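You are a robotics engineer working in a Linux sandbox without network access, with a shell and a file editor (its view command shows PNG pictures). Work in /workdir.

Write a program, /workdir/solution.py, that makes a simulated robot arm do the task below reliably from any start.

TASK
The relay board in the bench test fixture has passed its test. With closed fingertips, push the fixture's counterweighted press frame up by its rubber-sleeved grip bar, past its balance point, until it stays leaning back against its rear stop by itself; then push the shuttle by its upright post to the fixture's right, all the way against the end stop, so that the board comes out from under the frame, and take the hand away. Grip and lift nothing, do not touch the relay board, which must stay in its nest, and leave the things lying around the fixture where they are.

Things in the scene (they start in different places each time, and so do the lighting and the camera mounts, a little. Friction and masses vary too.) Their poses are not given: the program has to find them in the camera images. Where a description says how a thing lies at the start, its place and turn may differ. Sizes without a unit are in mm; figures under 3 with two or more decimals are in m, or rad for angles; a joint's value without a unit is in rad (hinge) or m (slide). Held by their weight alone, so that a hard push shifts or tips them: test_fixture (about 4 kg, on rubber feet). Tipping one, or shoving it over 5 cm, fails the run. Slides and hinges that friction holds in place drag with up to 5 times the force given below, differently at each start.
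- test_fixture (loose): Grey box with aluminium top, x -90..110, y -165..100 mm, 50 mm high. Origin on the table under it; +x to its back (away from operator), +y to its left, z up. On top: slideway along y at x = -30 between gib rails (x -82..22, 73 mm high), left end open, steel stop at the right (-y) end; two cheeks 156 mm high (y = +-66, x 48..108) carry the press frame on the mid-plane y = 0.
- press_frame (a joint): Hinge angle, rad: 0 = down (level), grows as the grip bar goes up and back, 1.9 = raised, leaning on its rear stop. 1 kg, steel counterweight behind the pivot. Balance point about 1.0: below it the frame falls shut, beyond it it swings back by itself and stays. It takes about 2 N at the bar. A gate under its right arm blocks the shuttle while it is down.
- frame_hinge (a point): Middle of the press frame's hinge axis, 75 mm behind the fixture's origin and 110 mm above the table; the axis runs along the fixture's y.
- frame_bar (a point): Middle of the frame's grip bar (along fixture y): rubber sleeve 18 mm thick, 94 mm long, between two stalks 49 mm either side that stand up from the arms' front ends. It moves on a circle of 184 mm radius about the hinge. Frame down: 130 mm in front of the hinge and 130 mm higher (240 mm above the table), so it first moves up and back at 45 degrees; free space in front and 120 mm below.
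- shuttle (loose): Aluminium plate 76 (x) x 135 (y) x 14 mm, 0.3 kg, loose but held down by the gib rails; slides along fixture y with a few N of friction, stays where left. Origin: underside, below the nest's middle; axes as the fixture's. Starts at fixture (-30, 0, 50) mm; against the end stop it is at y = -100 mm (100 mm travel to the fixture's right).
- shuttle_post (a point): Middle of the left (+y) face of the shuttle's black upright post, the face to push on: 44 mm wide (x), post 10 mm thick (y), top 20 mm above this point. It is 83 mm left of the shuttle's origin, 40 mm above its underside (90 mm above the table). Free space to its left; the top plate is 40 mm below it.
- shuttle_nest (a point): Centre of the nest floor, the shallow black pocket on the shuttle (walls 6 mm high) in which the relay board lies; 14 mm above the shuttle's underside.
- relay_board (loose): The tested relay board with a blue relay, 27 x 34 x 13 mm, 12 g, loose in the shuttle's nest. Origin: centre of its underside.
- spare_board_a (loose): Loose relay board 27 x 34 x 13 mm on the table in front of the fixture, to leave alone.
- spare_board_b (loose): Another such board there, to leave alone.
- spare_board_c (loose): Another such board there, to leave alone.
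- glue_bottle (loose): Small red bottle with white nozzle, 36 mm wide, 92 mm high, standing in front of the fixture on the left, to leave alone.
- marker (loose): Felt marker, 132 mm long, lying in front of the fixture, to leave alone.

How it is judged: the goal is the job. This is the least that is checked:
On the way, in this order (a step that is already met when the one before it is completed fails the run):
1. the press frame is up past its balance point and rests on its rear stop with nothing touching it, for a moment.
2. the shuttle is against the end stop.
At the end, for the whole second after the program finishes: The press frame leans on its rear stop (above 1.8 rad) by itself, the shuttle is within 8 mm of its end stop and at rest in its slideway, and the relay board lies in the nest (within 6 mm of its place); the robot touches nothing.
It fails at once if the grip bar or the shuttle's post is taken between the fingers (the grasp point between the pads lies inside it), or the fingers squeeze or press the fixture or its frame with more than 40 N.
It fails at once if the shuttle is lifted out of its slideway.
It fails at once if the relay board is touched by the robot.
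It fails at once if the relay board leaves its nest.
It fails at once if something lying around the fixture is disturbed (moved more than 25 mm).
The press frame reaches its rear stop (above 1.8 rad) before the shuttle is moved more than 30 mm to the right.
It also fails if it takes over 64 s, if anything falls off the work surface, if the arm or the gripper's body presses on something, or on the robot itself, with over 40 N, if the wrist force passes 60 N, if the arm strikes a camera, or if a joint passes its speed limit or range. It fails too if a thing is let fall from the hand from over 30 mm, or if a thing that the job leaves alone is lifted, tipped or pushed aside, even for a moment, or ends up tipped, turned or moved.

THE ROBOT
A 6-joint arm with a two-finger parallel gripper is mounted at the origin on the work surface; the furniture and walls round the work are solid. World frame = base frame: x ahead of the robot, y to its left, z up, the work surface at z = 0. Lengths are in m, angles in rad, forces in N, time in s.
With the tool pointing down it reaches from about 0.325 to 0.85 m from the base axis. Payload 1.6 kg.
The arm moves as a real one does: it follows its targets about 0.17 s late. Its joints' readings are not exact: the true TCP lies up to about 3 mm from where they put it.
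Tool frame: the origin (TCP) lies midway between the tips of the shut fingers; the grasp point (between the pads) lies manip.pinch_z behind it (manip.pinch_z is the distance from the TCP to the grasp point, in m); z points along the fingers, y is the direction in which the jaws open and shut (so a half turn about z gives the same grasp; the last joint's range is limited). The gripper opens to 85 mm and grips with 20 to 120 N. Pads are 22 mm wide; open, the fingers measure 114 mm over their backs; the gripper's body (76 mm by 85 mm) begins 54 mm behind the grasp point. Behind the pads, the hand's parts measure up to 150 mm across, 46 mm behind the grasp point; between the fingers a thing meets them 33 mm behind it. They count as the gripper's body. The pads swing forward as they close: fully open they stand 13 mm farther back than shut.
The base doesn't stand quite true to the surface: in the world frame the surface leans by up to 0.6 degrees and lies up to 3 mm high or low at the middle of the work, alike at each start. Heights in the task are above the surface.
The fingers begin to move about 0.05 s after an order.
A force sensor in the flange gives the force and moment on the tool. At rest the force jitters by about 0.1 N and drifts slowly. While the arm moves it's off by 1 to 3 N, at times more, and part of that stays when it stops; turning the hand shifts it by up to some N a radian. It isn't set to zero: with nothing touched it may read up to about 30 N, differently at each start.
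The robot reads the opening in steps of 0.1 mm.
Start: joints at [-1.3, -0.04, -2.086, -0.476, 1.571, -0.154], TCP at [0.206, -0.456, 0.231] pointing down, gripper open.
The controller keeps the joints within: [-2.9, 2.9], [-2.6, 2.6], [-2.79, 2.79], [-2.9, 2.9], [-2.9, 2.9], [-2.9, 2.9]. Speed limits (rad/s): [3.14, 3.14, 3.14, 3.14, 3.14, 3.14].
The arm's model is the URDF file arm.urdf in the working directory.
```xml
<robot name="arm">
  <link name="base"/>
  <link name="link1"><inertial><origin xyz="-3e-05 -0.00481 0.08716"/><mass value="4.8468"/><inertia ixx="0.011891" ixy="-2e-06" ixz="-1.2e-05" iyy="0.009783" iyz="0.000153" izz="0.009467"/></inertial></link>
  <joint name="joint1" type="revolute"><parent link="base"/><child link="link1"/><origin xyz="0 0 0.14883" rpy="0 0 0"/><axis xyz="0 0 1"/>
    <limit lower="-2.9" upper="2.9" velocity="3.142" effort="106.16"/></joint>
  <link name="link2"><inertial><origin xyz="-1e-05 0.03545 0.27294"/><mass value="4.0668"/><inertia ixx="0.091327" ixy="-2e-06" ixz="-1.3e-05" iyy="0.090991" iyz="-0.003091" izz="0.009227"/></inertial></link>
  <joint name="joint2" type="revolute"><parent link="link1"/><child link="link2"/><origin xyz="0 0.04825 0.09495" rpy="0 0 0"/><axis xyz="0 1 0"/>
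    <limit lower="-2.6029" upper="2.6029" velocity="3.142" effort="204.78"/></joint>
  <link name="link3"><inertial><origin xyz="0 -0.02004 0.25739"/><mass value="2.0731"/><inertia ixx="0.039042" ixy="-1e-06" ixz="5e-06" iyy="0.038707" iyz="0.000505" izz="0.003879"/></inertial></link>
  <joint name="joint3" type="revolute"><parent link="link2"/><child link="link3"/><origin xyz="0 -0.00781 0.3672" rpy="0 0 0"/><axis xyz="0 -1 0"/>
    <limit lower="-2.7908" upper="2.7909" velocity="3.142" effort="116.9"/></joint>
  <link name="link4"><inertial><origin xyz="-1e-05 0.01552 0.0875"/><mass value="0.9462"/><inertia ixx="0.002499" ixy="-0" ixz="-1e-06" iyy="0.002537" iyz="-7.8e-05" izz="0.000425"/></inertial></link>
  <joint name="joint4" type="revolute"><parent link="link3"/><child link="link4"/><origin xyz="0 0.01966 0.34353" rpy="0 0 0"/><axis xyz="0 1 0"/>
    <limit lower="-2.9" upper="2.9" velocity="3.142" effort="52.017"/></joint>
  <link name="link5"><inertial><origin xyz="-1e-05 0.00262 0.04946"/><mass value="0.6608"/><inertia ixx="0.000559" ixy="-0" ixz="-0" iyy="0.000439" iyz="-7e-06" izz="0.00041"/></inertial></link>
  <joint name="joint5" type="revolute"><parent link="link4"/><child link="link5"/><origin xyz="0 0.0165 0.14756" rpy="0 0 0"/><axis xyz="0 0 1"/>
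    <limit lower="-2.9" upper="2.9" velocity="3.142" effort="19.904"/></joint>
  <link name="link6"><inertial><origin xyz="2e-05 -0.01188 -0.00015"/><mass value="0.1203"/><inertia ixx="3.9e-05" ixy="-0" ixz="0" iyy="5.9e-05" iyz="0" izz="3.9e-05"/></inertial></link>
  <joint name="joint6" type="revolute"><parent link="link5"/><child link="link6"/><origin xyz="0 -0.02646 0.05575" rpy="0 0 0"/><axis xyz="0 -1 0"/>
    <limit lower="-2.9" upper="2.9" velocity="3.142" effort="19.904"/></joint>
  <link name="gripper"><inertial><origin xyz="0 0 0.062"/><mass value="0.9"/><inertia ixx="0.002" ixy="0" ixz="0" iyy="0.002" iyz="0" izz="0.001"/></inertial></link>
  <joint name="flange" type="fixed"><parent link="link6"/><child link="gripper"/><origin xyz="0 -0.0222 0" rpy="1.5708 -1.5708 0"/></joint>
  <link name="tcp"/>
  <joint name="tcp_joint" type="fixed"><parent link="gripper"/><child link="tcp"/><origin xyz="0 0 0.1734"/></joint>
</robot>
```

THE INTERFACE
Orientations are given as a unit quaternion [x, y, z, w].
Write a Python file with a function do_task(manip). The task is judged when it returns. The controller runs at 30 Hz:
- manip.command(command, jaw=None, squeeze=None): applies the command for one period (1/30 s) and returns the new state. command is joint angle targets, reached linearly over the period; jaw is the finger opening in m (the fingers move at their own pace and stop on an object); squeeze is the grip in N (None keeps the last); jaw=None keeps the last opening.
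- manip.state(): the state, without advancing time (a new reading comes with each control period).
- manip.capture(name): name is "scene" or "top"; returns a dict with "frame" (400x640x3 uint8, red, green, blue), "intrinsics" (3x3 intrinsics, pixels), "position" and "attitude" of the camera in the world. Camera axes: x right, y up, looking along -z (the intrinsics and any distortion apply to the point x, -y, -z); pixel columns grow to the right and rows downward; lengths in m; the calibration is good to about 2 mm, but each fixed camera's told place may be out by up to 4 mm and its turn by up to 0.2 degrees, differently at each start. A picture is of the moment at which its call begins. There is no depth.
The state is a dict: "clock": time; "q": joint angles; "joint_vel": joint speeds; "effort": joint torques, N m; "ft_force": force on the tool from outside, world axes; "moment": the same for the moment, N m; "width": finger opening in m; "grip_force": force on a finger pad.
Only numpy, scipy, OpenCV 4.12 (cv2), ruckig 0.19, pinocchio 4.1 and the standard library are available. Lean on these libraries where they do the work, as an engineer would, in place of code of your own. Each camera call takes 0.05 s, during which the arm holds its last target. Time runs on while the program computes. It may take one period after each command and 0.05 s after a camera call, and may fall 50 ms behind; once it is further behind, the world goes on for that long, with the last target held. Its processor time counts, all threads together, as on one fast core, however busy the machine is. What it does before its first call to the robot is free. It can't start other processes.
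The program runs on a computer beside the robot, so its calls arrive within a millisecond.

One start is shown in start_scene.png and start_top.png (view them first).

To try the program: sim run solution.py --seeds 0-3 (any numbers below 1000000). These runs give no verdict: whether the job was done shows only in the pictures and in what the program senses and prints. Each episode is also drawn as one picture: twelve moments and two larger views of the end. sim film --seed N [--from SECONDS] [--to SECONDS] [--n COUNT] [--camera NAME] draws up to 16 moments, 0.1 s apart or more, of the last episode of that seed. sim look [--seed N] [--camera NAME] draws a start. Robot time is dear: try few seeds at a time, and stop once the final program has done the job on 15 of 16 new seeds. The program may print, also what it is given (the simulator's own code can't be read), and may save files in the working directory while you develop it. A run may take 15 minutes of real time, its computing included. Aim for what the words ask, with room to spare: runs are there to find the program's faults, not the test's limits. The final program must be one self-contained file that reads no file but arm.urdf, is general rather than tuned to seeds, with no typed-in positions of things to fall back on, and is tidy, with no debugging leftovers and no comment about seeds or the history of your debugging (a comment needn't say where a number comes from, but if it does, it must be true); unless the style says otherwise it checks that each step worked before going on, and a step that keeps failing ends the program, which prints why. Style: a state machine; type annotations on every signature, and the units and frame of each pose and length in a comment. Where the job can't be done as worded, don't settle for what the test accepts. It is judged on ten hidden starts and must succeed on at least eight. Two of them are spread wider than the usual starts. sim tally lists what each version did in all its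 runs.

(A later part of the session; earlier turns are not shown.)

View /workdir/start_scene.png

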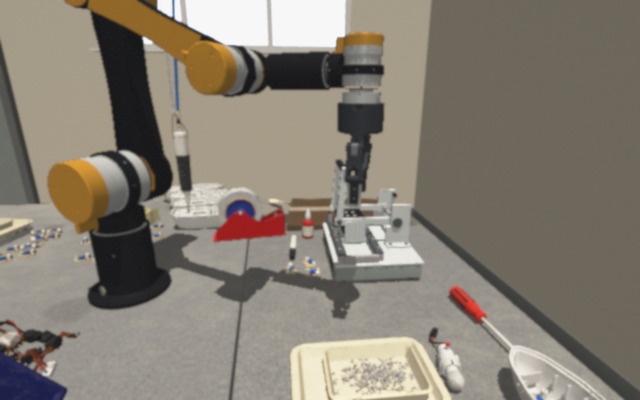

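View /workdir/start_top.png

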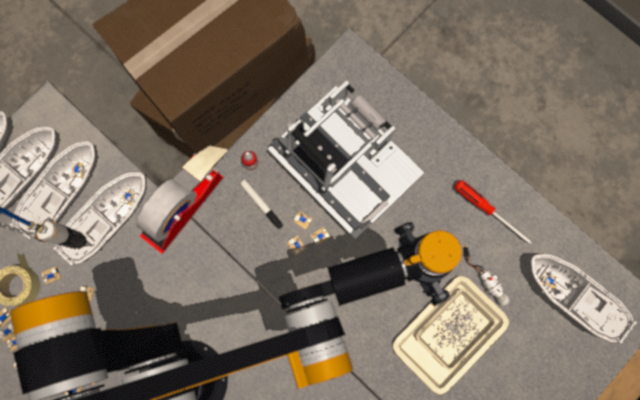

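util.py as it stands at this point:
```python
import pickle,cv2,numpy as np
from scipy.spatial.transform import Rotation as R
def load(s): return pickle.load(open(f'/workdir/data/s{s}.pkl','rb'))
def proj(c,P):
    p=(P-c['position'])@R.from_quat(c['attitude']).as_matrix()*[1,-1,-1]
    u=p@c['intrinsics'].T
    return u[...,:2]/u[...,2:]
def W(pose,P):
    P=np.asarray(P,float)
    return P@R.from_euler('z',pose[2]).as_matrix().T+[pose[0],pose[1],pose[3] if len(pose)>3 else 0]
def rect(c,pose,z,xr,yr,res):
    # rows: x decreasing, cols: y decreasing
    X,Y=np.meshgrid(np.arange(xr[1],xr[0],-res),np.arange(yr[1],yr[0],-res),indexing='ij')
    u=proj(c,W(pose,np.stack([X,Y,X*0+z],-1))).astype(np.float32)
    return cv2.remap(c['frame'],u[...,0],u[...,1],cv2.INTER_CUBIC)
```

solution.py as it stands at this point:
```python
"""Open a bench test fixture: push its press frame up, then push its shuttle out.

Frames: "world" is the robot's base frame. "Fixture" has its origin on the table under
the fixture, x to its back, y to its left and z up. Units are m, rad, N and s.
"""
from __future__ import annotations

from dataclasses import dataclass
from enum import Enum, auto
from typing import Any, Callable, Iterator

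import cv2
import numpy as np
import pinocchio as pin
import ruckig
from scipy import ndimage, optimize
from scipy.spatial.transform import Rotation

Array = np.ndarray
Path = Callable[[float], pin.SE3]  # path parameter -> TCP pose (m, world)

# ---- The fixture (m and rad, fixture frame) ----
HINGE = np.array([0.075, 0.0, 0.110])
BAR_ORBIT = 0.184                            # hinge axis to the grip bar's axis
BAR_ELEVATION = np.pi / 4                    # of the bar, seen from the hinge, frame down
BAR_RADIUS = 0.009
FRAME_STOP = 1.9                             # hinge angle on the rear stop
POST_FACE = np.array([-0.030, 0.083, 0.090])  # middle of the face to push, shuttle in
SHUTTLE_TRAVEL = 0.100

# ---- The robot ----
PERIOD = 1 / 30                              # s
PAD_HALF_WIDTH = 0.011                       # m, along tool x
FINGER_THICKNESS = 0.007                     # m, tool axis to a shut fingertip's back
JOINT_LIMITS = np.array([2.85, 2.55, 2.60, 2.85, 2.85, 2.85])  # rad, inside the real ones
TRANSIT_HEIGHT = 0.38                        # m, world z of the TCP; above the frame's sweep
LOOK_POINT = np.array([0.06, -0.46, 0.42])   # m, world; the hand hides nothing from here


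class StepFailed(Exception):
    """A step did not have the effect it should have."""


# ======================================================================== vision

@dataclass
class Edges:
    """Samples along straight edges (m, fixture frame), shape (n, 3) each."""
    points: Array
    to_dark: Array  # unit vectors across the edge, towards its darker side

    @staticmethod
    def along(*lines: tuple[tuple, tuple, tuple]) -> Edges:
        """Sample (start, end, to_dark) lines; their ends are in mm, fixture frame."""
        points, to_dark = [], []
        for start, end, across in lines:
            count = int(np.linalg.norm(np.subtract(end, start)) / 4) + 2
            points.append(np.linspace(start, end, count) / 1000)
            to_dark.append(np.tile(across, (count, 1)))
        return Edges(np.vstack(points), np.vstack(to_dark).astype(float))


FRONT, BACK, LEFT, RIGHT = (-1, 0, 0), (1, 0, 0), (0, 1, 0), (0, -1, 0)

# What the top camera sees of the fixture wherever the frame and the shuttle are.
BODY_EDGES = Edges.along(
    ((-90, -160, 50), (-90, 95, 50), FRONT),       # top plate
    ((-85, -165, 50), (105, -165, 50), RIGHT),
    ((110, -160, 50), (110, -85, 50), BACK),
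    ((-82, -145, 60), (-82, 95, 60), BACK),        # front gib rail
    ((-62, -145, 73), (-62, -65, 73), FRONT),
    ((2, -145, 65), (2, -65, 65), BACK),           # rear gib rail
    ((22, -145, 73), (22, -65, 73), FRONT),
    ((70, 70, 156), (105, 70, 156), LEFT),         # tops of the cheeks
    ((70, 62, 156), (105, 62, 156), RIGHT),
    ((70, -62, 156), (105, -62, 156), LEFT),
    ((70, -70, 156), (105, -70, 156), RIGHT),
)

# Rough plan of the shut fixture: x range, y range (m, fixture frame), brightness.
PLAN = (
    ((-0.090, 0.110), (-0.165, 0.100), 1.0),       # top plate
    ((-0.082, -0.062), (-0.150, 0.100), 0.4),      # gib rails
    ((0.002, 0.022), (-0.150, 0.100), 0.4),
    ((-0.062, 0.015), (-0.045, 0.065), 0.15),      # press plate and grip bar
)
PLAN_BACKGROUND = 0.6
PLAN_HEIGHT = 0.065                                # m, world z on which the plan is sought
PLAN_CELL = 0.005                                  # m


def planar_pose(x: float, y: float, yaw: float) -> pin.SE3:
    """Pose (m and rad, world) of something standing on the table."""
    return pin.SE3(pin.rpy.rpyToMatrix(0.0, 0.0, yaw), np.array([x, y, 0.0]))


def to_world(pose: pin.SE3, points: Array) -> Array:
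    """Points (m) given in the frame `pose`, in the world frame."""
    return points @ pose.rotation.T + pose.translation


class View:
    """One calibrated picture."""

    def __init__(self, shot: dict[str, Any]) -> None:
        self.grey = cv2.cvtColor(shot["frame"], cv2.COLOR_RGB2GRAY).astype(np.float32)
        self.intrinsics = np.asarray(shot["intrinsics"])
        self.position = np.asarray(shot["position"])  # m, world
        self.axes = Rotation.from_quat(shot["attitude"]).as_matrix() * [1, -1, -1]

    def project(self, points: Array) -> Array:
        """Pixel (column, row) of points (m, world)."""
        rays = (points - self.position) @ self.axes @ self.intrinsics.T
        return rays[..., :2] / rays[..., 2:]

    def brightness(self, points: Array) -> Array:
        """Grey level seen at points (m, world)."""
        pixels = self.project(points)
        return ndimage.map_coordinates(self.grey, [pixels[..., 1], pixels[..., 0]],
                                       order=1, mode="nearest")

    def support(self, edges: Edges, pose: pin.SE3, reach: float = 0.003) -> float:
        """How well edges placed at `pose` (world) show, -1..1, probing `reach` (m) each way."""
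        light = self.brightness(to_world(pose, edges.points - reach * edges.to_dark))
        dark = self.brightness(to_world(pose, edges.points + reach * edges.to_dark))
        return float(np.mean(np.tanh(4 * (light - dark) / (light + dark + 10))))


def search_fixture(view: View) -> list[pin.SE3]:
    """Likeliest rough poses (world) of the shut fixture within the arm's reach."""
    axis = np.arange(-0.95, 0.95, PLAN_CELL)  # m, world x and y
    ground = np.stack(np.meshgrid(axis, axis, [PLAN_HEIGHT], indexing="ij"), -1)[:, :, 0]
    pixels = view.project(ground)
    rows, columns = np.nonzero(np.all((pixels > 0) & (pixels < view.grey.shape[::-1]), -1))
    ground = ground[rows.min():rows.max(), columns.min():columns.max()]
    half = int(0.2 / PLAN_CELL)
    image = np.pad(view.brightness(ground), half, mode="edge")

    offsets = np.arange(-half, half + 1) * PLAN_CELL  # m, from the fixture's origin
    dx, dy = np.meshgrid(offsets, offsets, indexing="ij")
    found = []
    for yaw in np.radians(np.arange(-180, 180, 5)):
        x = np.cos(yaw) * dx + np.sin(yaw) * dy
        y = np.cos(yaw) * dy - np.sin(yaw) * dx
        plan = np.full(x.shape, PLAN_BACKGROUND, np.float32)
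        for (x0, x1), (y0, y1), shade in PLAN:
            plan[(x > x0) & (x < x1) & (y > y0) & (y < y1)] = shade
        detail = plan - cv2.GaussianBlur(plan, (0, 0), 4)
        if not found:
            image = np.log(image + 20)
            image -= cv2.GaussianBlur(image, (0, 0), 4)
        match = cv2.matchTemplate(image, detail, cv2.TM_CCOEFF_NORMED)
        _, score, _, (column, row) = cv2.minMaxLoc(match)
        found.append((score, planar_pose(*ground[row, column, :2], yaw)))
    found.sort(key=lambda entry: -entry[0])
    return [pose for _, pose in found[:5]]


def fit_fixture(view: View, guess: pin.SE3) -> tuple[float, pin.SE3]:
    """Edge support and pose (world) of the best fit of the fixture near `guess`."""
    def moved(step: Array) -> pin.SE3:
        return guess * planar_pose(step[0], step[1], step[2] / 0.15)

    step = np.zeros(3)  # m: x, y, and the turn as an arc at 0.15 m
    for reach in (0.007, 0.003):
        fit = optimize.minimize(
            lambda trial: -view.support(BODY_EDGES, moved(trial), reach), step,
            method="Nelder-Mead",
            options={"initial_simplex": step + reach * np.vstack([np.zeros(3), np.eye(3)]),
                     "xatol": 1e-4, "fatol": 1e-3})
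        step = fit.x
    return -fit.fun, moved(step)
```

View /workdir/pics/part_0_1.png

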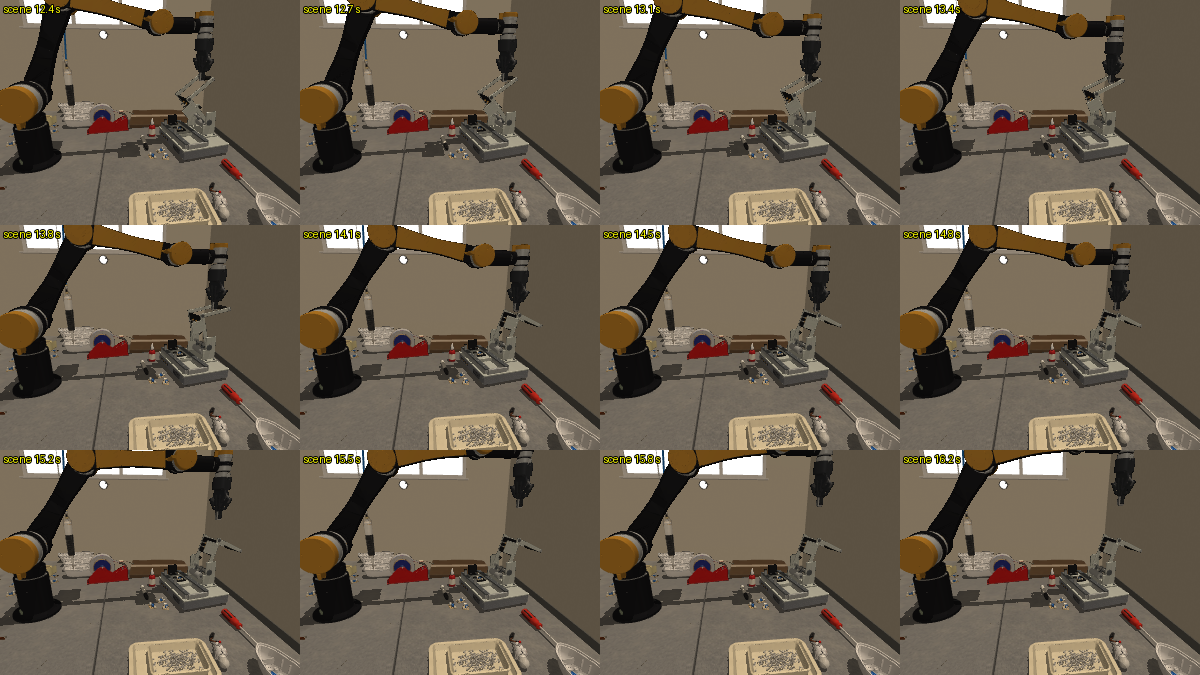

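```bash
cd /workdir; cat > solution.py <<'E'
"""Open a bench test fixture: push its press frame up, then push its shuttle out.

The top camera finds the fixture and confirms each step; the wrist force guards every move
and tells when the shuttle is at its end stop. The fingers stay shut throughout.

Frames: "world" is the robot's base frame. "Fixture" has its origin on the table under the
fixture, x to its back, y to its left and z up. Units are m, rad, N and s unless stated.
"""
from __future__ import annotations

from collections import Counter
from dataclasses import dataclass
from enum import Enum, auto
from typing import Any, Callable, Iterator

import cv2
import numpy as np
import pinocchio as pin
import ruckig
from scipy import ndimage, optimize
from scipy.spatial.transform import Rotation

Array = np.ndarray
Vector = tuple[float, float, float]
Path = Callable[[float], pin.SE3]  # path parameter -> TCP pose (m, world)

# ---- The fixture ----
HINGE = np.array([0.075, 0.0, 0.110])         # m, fixture
BAR_ORBIT = 0.184                             # m, hinge axis to the grip bar's axis
BAR_ELEVATION = np.pi / 4                     # rad, bar seen from the hinge, frame down
BAR_RADIUS = 0.009                            # m
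PRESS_PLATE_SPAN = (0.068, 0.139)             # m from the hinge, along the frame's arms
POST_FACE = np.array([-0.030, 0.083, 0.090])  # m, fixture; face to push, shuttle in
RELAY_TOP = np.array([-0.030, 0.0, 0.077])    # m, fixture; shuttle in
SHUTTLE_TRAVEL = 0.100                        # m along fixture -y, to the end stop

# ---- The robot ----
PERIOD = 1 / 30                               # s
LAG_PERIODS = 6                               # how far the arm is behind its targets
JOINT_LIMITS = np.array([2.85, 2.55, 2.70, 2.85, 2.85, 2.85])  # rad, inside the real ones
EASY_ELBOW = (0.45, 2.50)                     # rad, size of joint 3: not straight, not folded
PAD_HALF_WIDTH = 0.011                        # m, along tool x
FINGER_THICKNESS = 0.009                      # m along tool y, TCP to a shut fingertip's back
HAND_DOWN = np.diag([1.0, -1.0, -1.0])        # tool axes in the fixture frame, jaws along y
TRANSIT_HEIGHT = 0.37                         # m, world z of the TCP; above the frame's sweep
LOOK_POINT = np.array([0.06, -0.46, 0.40])    # m, world; TCP parked out of the camera's way

# ---- The pushes ----
ARC_START = -0.12                             # rad, hinge angle; the fingers are short of the bar
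ARC_END = 1.4                                 # rad, hinge angle; well past the balance point
ARC_END_LEAST = 1.2                           # rad, hinge angle; if the reach allows no more
POST_STANDOFF = 0.025                         # m, gap to the post while the hand comes down
POST_LEAN = 0.2                               # rad; makes the very tips touch the post
STOP_WINDOW = 0.018                           # m either side of the end stop, crept through
FREE_FORCE = 18.0                             # N; more than this in free space is a collision
PUSH_FORCE = 20.0                             # N, most that a push may take
STOP_FORCE = 6.0                              # N above the shuttle's drag: the end stop

# ---- The checks ----
LEAST_SUPPORT = 0.45                          # edge support at which a part counts as seen
FRAME_UP = 1.83                               # rad, least hinge angle on the rear stop
SHUTTLE_TOLERANCE = 0.004                     # m, from the end stop
MAX_FAILURES = 3                              # of any one state
LAST_RETRY = 46.0                             # s; no time is left for another try after this


class StepFailed(Exception):
    """A step did not have the effect it should have."""


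class Blocked(StepFailed):
    """A move met more force than it was allowed."""


# ================================================================================ vision

FRONT, BACK, LEFT, RIGHT = (-1, 0, 0), (1, 0, 0), (0, 1, 0), (0, -1, 0)  # fixture frame


@dataclass
class Edges:
    """Samples along light-to-dark edges of the model, shape (n, 3) each."""
    points: Array   # m, fixture
    to_dark: Array  # unit vectors (fixture) across the edge, towards its darker side

    @staticmethod
    def along(*lines: tuple[Vector, Vector, Vector]) -> Edges:
        """Sample (start, end, to_dark) lines whose ends are in mm, fixture frame."""
        points, to_dark = [], []
        for start, end, across in lines:
            count = int(np.linalg.norm(np.subtract(end, start)) / 4) + 2
            points.append(np.linspace(start, end, count) / 1000)
            to_dark.append(np.tile(across, (count, 1)))
        return Edges(np.vstack(points), np.vstack(to_dark))


# Edges (mm, fixture) that show from above wherever the frame and the shuttle are.
BODY_EDGES = Edges.along(
    ((-90, -160, 50), (-90, 95, 50), FRONT),  # top plate
    ((-85, -165, 50), (105, -165, 50), RIGHT),
    ((110, -160, 50), (110, -85, 50), BACK),
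    ((-82, -145, 60), (-82, 95, 60), BACK),   # front gib rail
    ((-62, -145, 73), (-62, -65, 73), FRONT),
    ((2, -145, 65), (2, -65, 65), BACK),      # rear gib rail
    ((22, -145, 73), (22, -65, 73), FRONT),
    ((70, 70, 156), (105, 70, 156), LEFT),    # tops of the cheeks
    ((70, 62, 156), (105, 62, 156), RIGHT),
    ((70, -62, 156), (105, -62, 156), LEFT),
    ((70, -70, 156), (105, -70, 156), RIGHT),
)

# Outline (mm, fixture) of the black nest, shuttle in.
NEST_EDGES = Edges.along(
    ((-47, 24, 68), (-13, 24, 68), RIGHT),
    ((-47, -24, 68), (-13, -24, 68), LEFT),
    ((-50, -20, 64), (-50, 20, 64), BACK),
    ((-9, -20, 70), (-9, 20, 70), FRONT),
)

# Rough plan of the shut fixture: x range, y range (m, fixture) and brightness.
PLAN = (
    ((-0.090, 0.110), (-0.165, 0.100), 1.0),   # top plate
    ((-0.082, -0.062), (-0.150, 0.100), 0.4),  # gib rails
    ((0.002, 0.022), (-0.150, 0.100), 0.4),
    ((-0.062, 0.015), (-0.045, 0.065), 0.15),  # press plate and grip bar
)
PLAN_BACKGROUND = 0.6
PLAN_HEIGHT = 0.065                            # m, world z of the plane searched for the plan
PLAN_CELL = 0.005                              # m
PLAN_RADIUS = 0.2                              # m, from the fixture's origin
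SEARCH_RADIUS = 0.95                           # m, from the robot's base


def planar_pose(x: float, y: float, yaw: float) -> pin.SE3:
    """A shift (m) and turn (rad) in the horizontal plane."""
    return pin.SE3(pin.rpy.rpyToMatrix(0.0, 0.0, yaw), np.array([x, y, 0.0]))


def to_world(pose: pin.SE3, points: Array) -> Array:
    """World coordinates (m) of points (m) given in the frame at `pose` (world)."""
    return points @ pose.rotation.T + pose.translation


def about_hinge(radius: float, elevation: float) -> Array:
    """Point (m, fixture) `radius` (m) from the hinge, `elevation` (rad) up from the front."""
    return HINGE + radius * np.array([-np.cos(elevation), 0.0, np.sin(elevation)])


def raised_frame_edges(angle: float) -> Edges:
    """Edges of the black press plate and grip bar, leaning back at hinge `angle` (rad)."""
    bar = about_hinge(BAR_ORBIT, BAR_ELEVATION + angle)
    middles = (  # m, fixture
        (about_hinge(PRESS_PLATE_SPAN[0], angle), BACK),
        (about_hinge(PRESS_PLATE_SPAN[1], angle), FRONT),
        (bar - [BAR_RADIUS, 0, 0], BACK),
        (bar + [BAR_RADIUS, 0, 0], FRONT),
    )
    half = np.array([0, 38, 0])  # mm, fixture
    return Edges.along(*((1000 * middle - half, 1000 * middle + half, to_dark)
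                         for middle, to_dark in middles))


class View:
    """One calibrated picture."""

    def __init__(self, shot: dict[str, Any]) -> None:
        colour = shot["frame"].astype(np.float32)
        self.grey = cv2.cvtColor(colour, cv2.COLOR_RGB2GRAY)
        self.blueness = (colour[..., 2] - colour[..., 0]) / (colour[..., 2] + colour[..., 0] + 30)
        self.intrinsics = np.asarray(shot["intrinsics"])
        self.position = np.asarray(shot["position"])  # m, world
        self.axes = Rotation.from_quat(shot["attitude"]).as_matrix() * [1, -1, -1]

    def sample(self, image: Array, points: Array) -> Array:
        """Values of `image` where points (m, world) appear; NaN outside the picture."""
        rays = (points - self.position) @ self.axes @ self.intrinsics.T
        rows, columns = rays[..., 1] / rays[..., 2], rays[..., 0] / rays[..., 2]
        return ndimage.map_coordinates(image, [rows, columns], order=1, cval=np.nan)

    def support(self, edges: Edges, pose: pin.SE3, reach: float = 0.003) -> float:
        """How well edges placed at `pose` (world) show, -1..1, probing `reach` (m) each way."""
        light = self.sample(self.grey, to_world(pose, edges.points - reach * edges.to_dark))
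        dark = self.sample(self.grey, to_world(pose, edges.points + reach * edges.to_dark))
        contrast = np.tanh(4 * (light - dark) / (light + dark + 10))
        seen = np.count_nonzero(np.isfinite(contrast))
        return float(np.nansum(contrast) / max(seen, 0.4 * len(contrast)))


def detail(image: Array) -> Array:
    """An image without its slow changes of brightness."""
    return image - cv2.GaussianBlur(image, (0, 0), 4)


def search_fixture(view: View) -> list[pin.SE3]:
    """The likeliest rough poses (m, world) of the shut fixture, at any place and turn."""
    axis = np.arange(-SEARCH_RADIUS, SEARCH_RADIUS, PLAN_CELL)  # m, world x and y
    ground = np.stack(np.meshgrid(axis, axis, [PLAN_HEIGHT], indexing="ij"), -1)[:, :, 0]
    image = np.log(view.sample(view.grey, ground) + 20)
    image = detail(np.nan_to_num(image, nan=np.nanmedian(image)))

    half = round(PLAN_RADIUS / PLAN_CELL)
    dx, dy = np.mgrid[-half:half + 1, -half:half + 1] * PLAN_CELL  # m, world axes
    found = []
    for yaw in np.radians(np.arange(-180, 180, 5)):
        x = np.cos(yaw) * dx + np.sin(yaw) * dy  # m, fixture
        y = np.cos(yaw) * dy - np.sin(yaw) * dx
        plan = np.full(x.shape, PLAN_BACKGROUND, np.float32)
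        for (x0, x1), (y0, y1), shade in PLAN:
            plan[(x > x0) & (x < x1) & (y > y0) & (y < y1)] = shade
        match = cv2.matchTemplate(image, detail(plan), cv2.TM_CCOEFF_NORMED)
        _, score, _, (column, row) = cv2.minMaxLoc(match)
        found.append((score, planar_pose(axis[row + half], axis[column + half], yaw)))
    found.sort(key=lambda entry: -entry[0])
    return [pose for _, pose in found[:8]]


def refine_fixture(view: View, guess: pin.SE3) -> pin.SE3:
    """The fixture pose (m, world) near `guess` whose edges fit the picture best."""
    def moved(step: Array) -> pin.SE3:
        return guess * planar_pose(step[0], step[1], step[2] / PLAN_RADIUS)

    step = np.zeros(3)  # m, fixture: x, y, and the turn as an arc at PLAN_RADIUS
    for reach in (0.007, 0.003):  # m
        simplex = step + reach * np.vstack([np.zeros(3), np.eye(3)])
        step = optimize.minimize(
            lambda trial: -view.support(BODY_EDGES, moved(trial), reach), step,
            method="Nelder-Mead", options={"initial_simplex": simplex, "xatol": 1e-4}).x
    return moved(step)


def measure_fixture(view: View, guesses: list[pin.SE3]) -> pin.SE3:
    """The fixture's pose (m, world), from the best of some rough ones."""
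    pose = max((refine_fixture(view, guess) for guess in guesses),
               key=lambda fit: view.support(BODY_EDGES, fit))
    if view.support(BODY_EDGES, pose) < LEAST_SUPPORT:
        raise StepFailed("the fixture is not recognised in the picture")
    return pose


def confirm_frame_up(view: View, fixture: pin.SE3) -> None:
    """Raise StepFailed unless the frame of the fixture (m, world) is on its rear stop."""
    support, angle = max((view.support(raised_frame_edges(angle), fixture), angle)
                         for angle in np.arange(1.5, 2.05, 0.01))
    if support < LEAST_SUPPORT:
        raise StepFailed("the press frame is not seen leaning back")
    if angle < FRAME_UP:
        raise StepFailed(f"the press frame is at {angle:.2f} rad, short of its rear stop")


def measure_shuttle(view: View, fixture: pin.SE3) -> float:
    """How far (m, along fixture -y) the shuttle of the open fixture (m, world) is out."""
    support, travel = max(
        (view.support(NEST_EDGES, fixture * planar_pose(0.0, -travel, 0.0)), travel)
        for travel in np.arange(-0.02, SHUTTLE_TRAVEL + 0.01, 0.0005))
    if support < LEAST_SUPPORT:
        raise StepFailed("the shuttle's nest is not recognised in the picture")
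    return float(travel)


def confirm_board(view: View, fixture: pin.SE3, travel: float) -> None:
    """Raise StepFailed unless the blue relay is in the nest, `travel` (m, fixture -y) out."""
    spread = np.mgrid[-3:4, -3:4, 0:1].reshape(3, -1).T * 0.002  # m, fixture
    points = to_world(fixture, RELAY_TOP - [0.0, travel, 0.0] + spread)
    if not np.any(view.sample(view.blueness, points) > 0.2):
        raise StepFailed("the relay board is not seen in its nest")


# ================================================================================ motion

def profile(start: Array, goal: Array, speed: float, acceleration: float) -> Iterator[Array]:
    """Jerk-limited, straight, rest-to-rest samples from start to goal, one per period."""
    count = len(start)
    request = ruckig.InputParameter(count)
    request.current_position = list(start)
    request.target_position = list(goal)
    request.max_velocity = [speed] * count
    request.max_acceleration = [acceleration] * count
    request.max_jerk = [8 * acceleration] * count
    request.synchronization = ruckig.Synchronization.Phase
    trajectory = ruckig.Trajectory(count)
    ruckig.Ruckig(count).calculate(request, trajectory)
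    for tick in range(int(trajectory.duration / PERIOD) + 1):
        yield np.array(trajectory.at_time(min((tick + 1) * PERIOD, trajectory.duration))[0])


def above(pose: pin.SE3) -> pin.SE3:
    """The TCP pose (m, world) at transit height straight above `pose` (m, world)."""
    return pin.SE3(pose.rotation, np.append(pose.translation[:2], TRANSIT_HEIGHT))


class Arm:
    """Force-guarded moves with the fingers shut."""

    def __init__(self, manip: Any) -> None:
        self.model = pin.buildModelFromUrdf("arm.urdf")
        self.data = self.model.createData()
        self.tcp = self.model.getFrameId("tcp")
        self.manip = manip
        self.target = np.array(manip.state()["q"])       # rad, last commanded joint angles
        self.zero = np.array(manip.state()["ft_force"])  # N, world; reading without contact

    def pose(self, q: Array) -> pin.SE3:
        """TCP pose (m, world) at joint angles q (rad)."""
        pin.framesForwardKinematics(self.model, self.data, q)
        return self.data.oMf[self.tcp].copy()

    def solve(self, goal: pin.SE3, q: Array) -> Array:
        """Joint angles (rad) near q that put the TCP at `goal` (m, world)."""
        for _ in range(60):
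            error = pin.log6(self.pose(q).actInv(goal)).vector
            if np.linalg.norm(error) < 1e-5:
                if np.all(np.abs(q) < JOINT_LIMITS):
                    return q
                break
            jacobian = pin.computeFrameJacobian(self.model, self.data, q, self.tcp)
            step = np.linalg.lstsq(jacobian, error, rcond=1e-3)[0]
            q = q + step / max(1.0, np.abs(step).max() / 0.3)
        raise StepFailed(f"cannot reach {np.round(goal.translation, 3)} m (world)")

    def reaches_easily(self, goal: pin.SE3) -> bool:
        """Whether `goal` (m, world) is in reach with the elbow neither straight nor folded."""
        try:
            return EASY_ELBOW[0] < abs(self.solve(goal, self.target)[2]) < EASY_ELBOW[1]
        except StepFailed:
            return False

    def command(self, q: Array) -> Array:
        """Command q (rad) for one period; returns the contact force (N, world)."""
        self.target = q
        return self.manip.command(q, jaw=0.0, squeeze=20.0)["ft_force"] - self.zero

    def tare(self) -> None:
        """Let the arm settle, then take the present force as zero."""
        forces = [self.command(self.target) for _ in range(LAG_PERIODS)]
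        self.zero = self.zero + np.mean(forces[LAG_PERIODS // 2:], axis=0)

    def run(self, targets: list[Array], limit: float) -> list[float]:
        """Play joint targets (rad); returns the size of the force (N) in each period.

        If the force passes `limit` (N), goes back the way it came and raises Blocked.
        """
        trail, forces = [self.target], []
        for q in targets + targets[-1:] * LAG_PERIODS:
            forces.append(float(np.linalg.norm(self.command(q))))
            if forces[-1] > limit:
                for back in trail[::2][::-1] + trail[:1] * LAG_PERIODS:
                    self.command(back)
                raise Blocked(f"met {forces[-1]:.0f} N near "
                              f"{np.round(self.pose(q).translation, 3)} m (world)")
            trail.append(q)
        return forces

    def swing_to(self, goal: pin.SE3) -> None:
        """Joint-space move to `goal` (m, world), for the free space at transit height."""
        self.run(list(profile(self.target, self.solve(goal, self.target), 1.0, 2.5)), FREE_FORCE)
        self.tare()

    def follow(self, path: Path, start: float, end: float, speed: float,
               limit: float) -> list[float]:
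        """Move the TCP along `path` at `speed` (its parameter per s); see `run`."""
        targets = [self.target]
        for (value,) in profile(np.array([start]), np.array([end]), speed, 4 * speed):
            targets.append(self.solve(path(value), targets[-1]))
        return self.run(targets[1:], limit)

    def line_to(self, goal: pin.SE3, speed: float, limit: float = FREE_FORCE) -> list[float]:
        """Move the TCP straight to `goal` (m, world) at `speed` (m/s); see `run`."""
        start = self.pose(self.target)
        turn = pin.log3(start.rotation.T @ goal.rotation)  # rad, tool frame
        shift = goal.translation - start.translation       # m, world

        def line(share: float) -> pin.SE3:
            return pin.SE3(start.rotation @ pin.exp3(share * turn),
                           start.translation + share * shift)

        return self.follow(line, 0.0, 1.0, speed / max(np.linalg.norm(shift), 0.005), limit)

    def descend_to(self, goal: pin.SE3) -> None:
        """Come straight down on `goal` (m, world) from transit height."""
        self.swing_to(above(goal))
        self.line_to(goal, 0.17)
        self.tare()

    def rise(self) -> None:
        """Take the hand straight up to transit height, if it is lower."""
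        here = self.pose(self.target)
        if here.translation[2] < TRANSIT_HEIGHT - 0.01:
            self.line_to(above(here), 0.22)


# ================================================================================== task

def bar_push_pose(fixture: pin.SE3, angle: float, lean: float) -> pin.SE3:
    """TCP pose (m, world) with the shut fingertips' side on the bar at hinge `angle` (rad).

    The fingers point backwards by `lean` (rad) at first, to get under the bar, and come
    upright as its path levels out. They draw out a little meanwhile, so that friction on the
    rubber helps to lift the bar.
    """
    tilt = np.interp(angle, [0.0, 0.9], [lean, 0.0])            # rad, about fixture -y
    depth = np.interp(angle, [ARC_START, 0.9], [0.027, 0.016])  # m, tips past the bar's axis
    gap = np.interp(angle, [ARC_START, -0.03], [0.015, 0.0])    # m, room to come down in
    rotation = pin.rpy.rpyToMatrix(0.0, -tilt, 0.0) @ HAND_DOWN
    offset = np.array([-(BAR_RADIUS + PAD_HALF_WIDTH + gap), 0.0, depth])  # m, tool axes
    bar = about_hinge(BAR_ORBIT, BAR_ELEVATION + angle)
    return fixture * pin.SE3(rotation, bar + rotation @ offset)


def post_push_pose(fixture: pin.SE3, travel: float) -> pin.SE3:
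    """TCP pose (m, world) with a fingertip on the post, `travel` (m, fixture -y) out."""
    rotation = pin.rpy.rpyToMatrix(-POST_LEAN, 0.0, 0.0) @ HAND_DOWN
    return fixture * pin.SE3(rotation, POST_FACE + [0.0, FINGER_THICKNESS - travel, 0.0])


class State(Enum):
    LOCATE = auto()
    RAISE_FRAME = auto()
    CHECK_FRAME = auto()
    FIND_SHUTTLE = auto()
    PUSH_SHUTTLE = auto()
    CHECK_SHUTTLE = auto()
    DONE = auto()


class Job:
    """The state machine: each state's method returns if it worked, or raises StepFailed."""

    def __init__(self, manip: Any) -> None:
        self.manip = manip
        self.arm = Arm(manip)
        self.look_pose = pin.SE3(self.arm.pose(self.arm.target).rotation, LOOK_POINT)  # m, world
        self.failures: Counter[State] = Counter()
        self.fixture: pin.SE3  # m, world; set by LOCATE
        self.travel: float     # m along fixture -y; set by FIND_SHUTTLE

    def run(self) -> None:
        table = {  # state: method, next state if it works, next state if it fails
            State.LOCATE: (self.locate, State.RAISE_FRAME, State.LOCATE),
            State.RAISE_FRAME: (self.raise_frame, State.CHECK_FRAME, State.CHECK_FRAME),
            State.CHECK_FRAME: (self.check_frame, State.FIND_SHUTTLE, State.RAISE_FRAME),
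            State.FIND_SHUTTLE: (self.find_shuttle, State.PUSH_SHUTTLE, State.FIND_SHUTTLE),
            State.PUSH_SHUTTLE: (self.push_shuttle, State.CHECK_SHUTTLE, State.CHECK_SHUTTLE),
            State.CHECK_SHUTTLE: (self.check_shuttle, State.DONE, State.CHECK_FRAME),
        }
        state = State.LOCATE
        while state is not State.DONE:
            method, on_success, on_failure = table[state]
            try:
                method()
                state = on_success
            except StepFailed as reason:
                print(f"{state.name} failed: {reason}")
                self.failures[state] += 1
                if self.failures[state] >= MAX_FAILURES:
                    return self.give_up(f"{state.name} failed {MAX_FAILURES} times")
                if self.manip.state()["clock"] > LAST_RETRY:
                    return self.give_up("no time is left for another try")
                state = on_failure
        print("Done: frame on its rear stop, shuttle at its end stop, board in its nest.")

    def give_up(self, reason: str) -> None:
        print(f"Giving up: {reason}.")
        try:
            self.arm.rise()
        except StepFailed as trouble:
            print(f"The hand could not be taken away: {trouble}")

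    def look(self) -> View:
        """Take the hand away, unless it is parked already, and take a picture from above."""
        if not self.arm.pose(self.arm.target).isApprox(self.look_pose, 1e-3):
            self.arm.rise()
            self.arm.swing_to(self.look_pose)
        return View(self.manip.capture("top"))

    def look_again(self) -> View:
        """Look, and update the fixture's pose in case a push has shifted it."""
        view = self.look()
        self.fixture = measure_fixture(view, [self.fixture])
        return view

    def locate(self) -> None:
        view = self.look()
        self.fixture = measure_fixture(view, search_fixture(view))
        if self.manip.state()["width"] > 0.003:  # m
            raise StepFailed("the fingers have not shut")

    def raise_frame(self) -> None:
        """Follow the bar's arc past the balance point, farther after each failed try."""
        arm, fixture = self.arm, self.fixture
        lean = next((lean for lean in np.radians([25, 20, 15, 10, 5])
                     if arm.reaches_easily(bar_push_pose(fixture, ARC_START, lean))), 0.0)
        farthest = ARC_END + 0.15 * self.failures[State.CHECK_FRAME]  # rad, hinge angle
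        end = next((end for end in np.arange(farthest, ARC_END_LEAST, -0.05)
                    if arm.reaches_easily(bar_push_pose(fixture, end, lean))), ARC_END_LEAST)

        arm.descend_to(bar_push_pose(fixture, ARC_START, lean))
        arm.follow(lambda angle: bar_push_pose(fixture, angle, lean), ARC_START, end, 0.27,
                   PUSH_FORCE)
        # Leave upwards and to the front: straight up may be out of reach from here.
        arm.line_to(above(bar_push_pose(fixture, 0.9, lean)), 0.2)

    def check_frame(self) -> None:
        view = self.look_again()
        confirm_frame_up(view, self.fixture)

    def find_shuttle(self) -> None:
        self.travel = measure_shuttle(self.look(), self.fixture)

    def push_shuttle(self) -> None:
        """Slide the shuttle most of the way, then creep on until the end stop is felt."""
        arm, fixture = self.arm, self.fixture
        near_stop = SHUTTLE_TRAVEL - STOP_WINDOW  # m along fixture -y
        arm.descend_to(post_push_pose(fixture, self.travel - POST_STANDOFF))
        forces = arm.line_to(post_push_pose(fixture, near_stop), 0.04, PUSH_FORCE)
        drag = float(np.median(forces[-20:]))  # N
        try:
            arm.line_to(post_push_pose(fixture, SHUTTLE_TRAVEL + STOP_WINDOW), 0.007,
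                        drag + STOP_FORCE)
        except Blocked:
            return  # that is the end stop, and the hand has backed off from the post
        arm.line_to(post_push_pose(fixture, near_stop), 0.04)
        raise StepFailed("the end stop was not felt")

    def check_shuttle(self) -> None:
        view = self.look_again()
        travel = measure_shuttle(view, self.fixture)
        if travel < SHUTTLE_TRAVEL - SHUTTLE_TOLERANCE:
            raise StepFailed(f"the shuttle is {SHUTTLE_TRAVEL - travel:.3f} m short of its stop")
        confirm_frame_up(view, self.fixture)
        confirm_board(view, self.fixture, travel)


def do_task(manip: Any) -> None:
    Job(manip).run()
E
cat > t2.py <<'E'
from util import *
import solution as S, time, pinocchio as pin,sys,glob
def meas(v,p):
    f=max((v.support(S.raised_frame_edges(a),p),a) for a in np.arange(1.5,2.05,.01))
    n=max((v.support(S.NEST_EDGES,p*S.planar_pose(0,-t,0)),t) for t in np.arange(-.02,.11,.0005))
    sp=np.mgrid[-3:4,-3:4,0:1].reshape(3,-1).T*.002
    b=v.sample(v.blueness,S.to_world(p,S.RELAY_TOP-[0,n[1],0]+sp)).max()
    return 'body %.2f frame %.2f@%.2f nest %.2f@%.1f blue %.2f'%(v.support(S.BODY_EDGES,p),*f,n[0],n[1]*1e3,b)
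if __name__=='__main__':
  for s in range(12):
    v=S.View(load(s)['top'][0]);t=time.process_time();g=S.search_fixture(v);p=S.measure_fixture(v,g)
    print(s,p.translation.round(4),(g[0].inverse()*p).translation.round(3),round(time.process_time()-t,2),meas(v,p))
  d=pickle.load(open('data/r1.pkl','rb'));p=pin.SE3(d['notes'][0][2])
  for n,_,c in d['shots']:
    if n=='top': v=S.View(c);p=S.measure_fixture(v,[p]);print(meas(v,p))
E
python3 t2.py
cat > t3.py <<'E'
# kinematic sweep of the pushes with an ideal fake robot
import solution as S, numpy as np
class M:
    def __init__(s): s.q=np.array([-1.3,-0.04,-2.086,-0.476,1.571,-0.154]);s.L=[s.q]
    def state(s): return dict(q=s.q,ft_force=np.zeros(3),clock=len(s.L)/30,width=0)
    def command(s,q,**k): s.q=q;s.L.append(q);return s.state()
    def capture(s,n): return None
S.View=lambda c:None
for r in (.38,.42,.48,.57,.65,.70,.73):
  for az,yaw in((-25,-70),(-37,-45),(-48,-20)):
    m=M();j=S.Job(m);j.fixture=S.planar_pose(r*np.cos(np.radians(az)),r*np.sin(np.radians(az)),np.radians(yaw));j.travel=0;msg=''
    try: j.look();j.raise_frame();j.look();j.push_shuttle()
    except S.StepFailed as e: msg=str(e)
    L=np.array(m.L);P=np.array([j.arm.pose(q).translation for q in L])
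    print(r,az,yaw,'t%.1f'%(len(L)/30),'v%.2f'%(abs(np.diff(L,axis=0)).max()*30),L.min(0).round(2),L.max(0).round(2),msg)
E
python3 t3.py
```

```text
0.38 -25 -70 t31.3 v1.00 [-1.61 -0.72 -2.62 -0.81  1.41 -0.46] [-0.31  0.18 -1.69  0.2   1.57  0.92] the end stop was not felt
0.38 -37 -45 t23.1 v1.00 [-1.61 -0.87 -2.68 -1.04  1.37 -0.46] [-0.42  0.05 -1.75  0.28  1.57  0.37] cannot reach [ 0.27 -0.22  0.09] m (world)
0.38 -48 -20 t16.9 v1.00 [-1.61 -0.81 -2.6  -0.48  1.38 -0.92] [-0.66  0.02 -1.75  0.25  1.57 -0.15] cannot reach [ 0.266 -0.162  0.164] m (world)
0.42 -25 -70 t31.2 v1.00 [-1.61 -0.58 -2.51 -0.81  1.42 -0.46] [-0.32  0.27 -1.6   0.18  1.57  0.91] the end stop was not felt
0.42 -37 -45 t30.4 v1.00 [-1.61 -0.71 -2.59 -1.08  1.37 -0.46] [-0.44  0.16 -1.75  0.19  1.57  0.35] the end stop was not felt
0.42 -48 -20 t16.8 v1.00 [-1.61 -0.66 -2.54 -0.48  1.38 -0.87] [-0.68  0.13 -1.75  0.16  1.57 -0.15] cannot reach [ 0.293 -0.192  0.124] m (world)
0.48 -25 -70 t31.4 v1.00 [-1.61 -0.45 -2.48 -0.8   1.42 -0.46] [-0.34  0.39 -1.43  0.19  1.57  0.9 ] the end stop was not felt
0.48 -37 -45 t30.4 v1.00 [-1.61 -0.51 -2.45 -1.03  1.37 -0.46] [-0.47  0.31 -1.62  0.08  1.57  0.33] the end stop was not felt
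0.48 -48 -20 t29.7 v1.00 [-1.61 -0.5  -2.59 -1.28  1.38 -0.84] [-0.7   0.28 -1.64  0.06  1.64 -0.15] the end stop was not felt
0.57 -25 -70 t31.5 v1.00 [-1.61 -0.24 -2.36 -1.22  1.23 -0.46] [-0.32  0.58 -1.12  0.25  1.57  0.88] the end stop was not felt
0.57 -37 -45 t30.5 v1.00 [-1.61 -0.34 -2.46 -1.12  1.37 -0.46] [-0.49  0.55 -1.29  0.06  1.57  0.3 ] the end stop was not felt
0.57 -48 -20 t30.0 v1.00 [-1.61 -0.33 -2.48 -1.25  1.39 -0.83] [-0.73  0.51 -1.35  0.06  1.9  -0.15] the end stop was not felt
0.65 -25 -70 t31.5 v1.00 [-1.61 -0.24 -2.13 -1.16  1.24 -0.46] [-0.33  0.76 -0.72  0.38  1.57  0.87] the end stop was not felt
0.65 -37 -45 t30.6 v1.00 [-1.61 -0.24 -2.32 -1.48  1.37 -0.46] [-0.51  0.79 -0.88  0.07  1.57  0.28] the end stop was not felt
0.65 -48 -20 t30.0 v1.00 [-1.61 -0.24 -2.25 -1.24  1.39 -0.77] [-0.74  0.74 -0.97  0.06  1.88 -0.15] the end stop was not felt
0.7 -25 -70 t31.7 v1.13 [-1.61 -0.24 -2.09 -1.11  1.24 -0.46] [-0.34  0.91 -0.21  0.6   1.57  0.87] the end stop was not felt
0.7 -37 -45 t30.8 v1.00 [-1.61 -0.24 -2.17 -1.41  1.37 -0.46] [-0.52  1.01 -0.48  0.18  1.57  0.27] the end stop was not felt
0.7 -48 -20 t30.3 v1.00 [-1.61 -0.24 -2.1  -1.2   1.39 -0.74] [-0.75  0.93 -0.62  0.16  1.88 -0.15] the end stop was not felt
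0.73 -25 -70 t16.3 v1.00 [-1.61 -0.24 -2.09 -1.07  1.24 -0.46] [-0.35  0.96 -0.57  0.21  1.57  0.82] cannot reach [ 0.761 -0.24   0.37 ] m (world)
0.73 -37 -45 t30.1 v1.00 [-1.61 -0.24 -2.09 -1.37  1.37 -0.46] [-0.53  1.01 -0.43  0.29  1.57  0.26] the end stop was not felt
0.73 -48 -20 t29.9 v1.00 [-1.61 -0.24 -2.09 -1.17  1.39 -0.72] [-0.76  0.98 -0.5   0.26  1.87 -0.15] the end stop was not felt
Traceback (most recent call last):
  File "/workdir/t2.py", line 11, in <module>
    v=S.View(load(s)['top'][0]);t=time.process_time();g=S.search_fixture(v);p=S.measure_fixture(v,g)
                                                                              ~~~~~~~~~~~~~~~~~^^^^^
  File "/workdir/solution.py", line 236, in measure_fixture
    raise StepFailed("the fixture is not recognised in the picture")
solution.StepFailed: the fixture is not recognised in the picture
```

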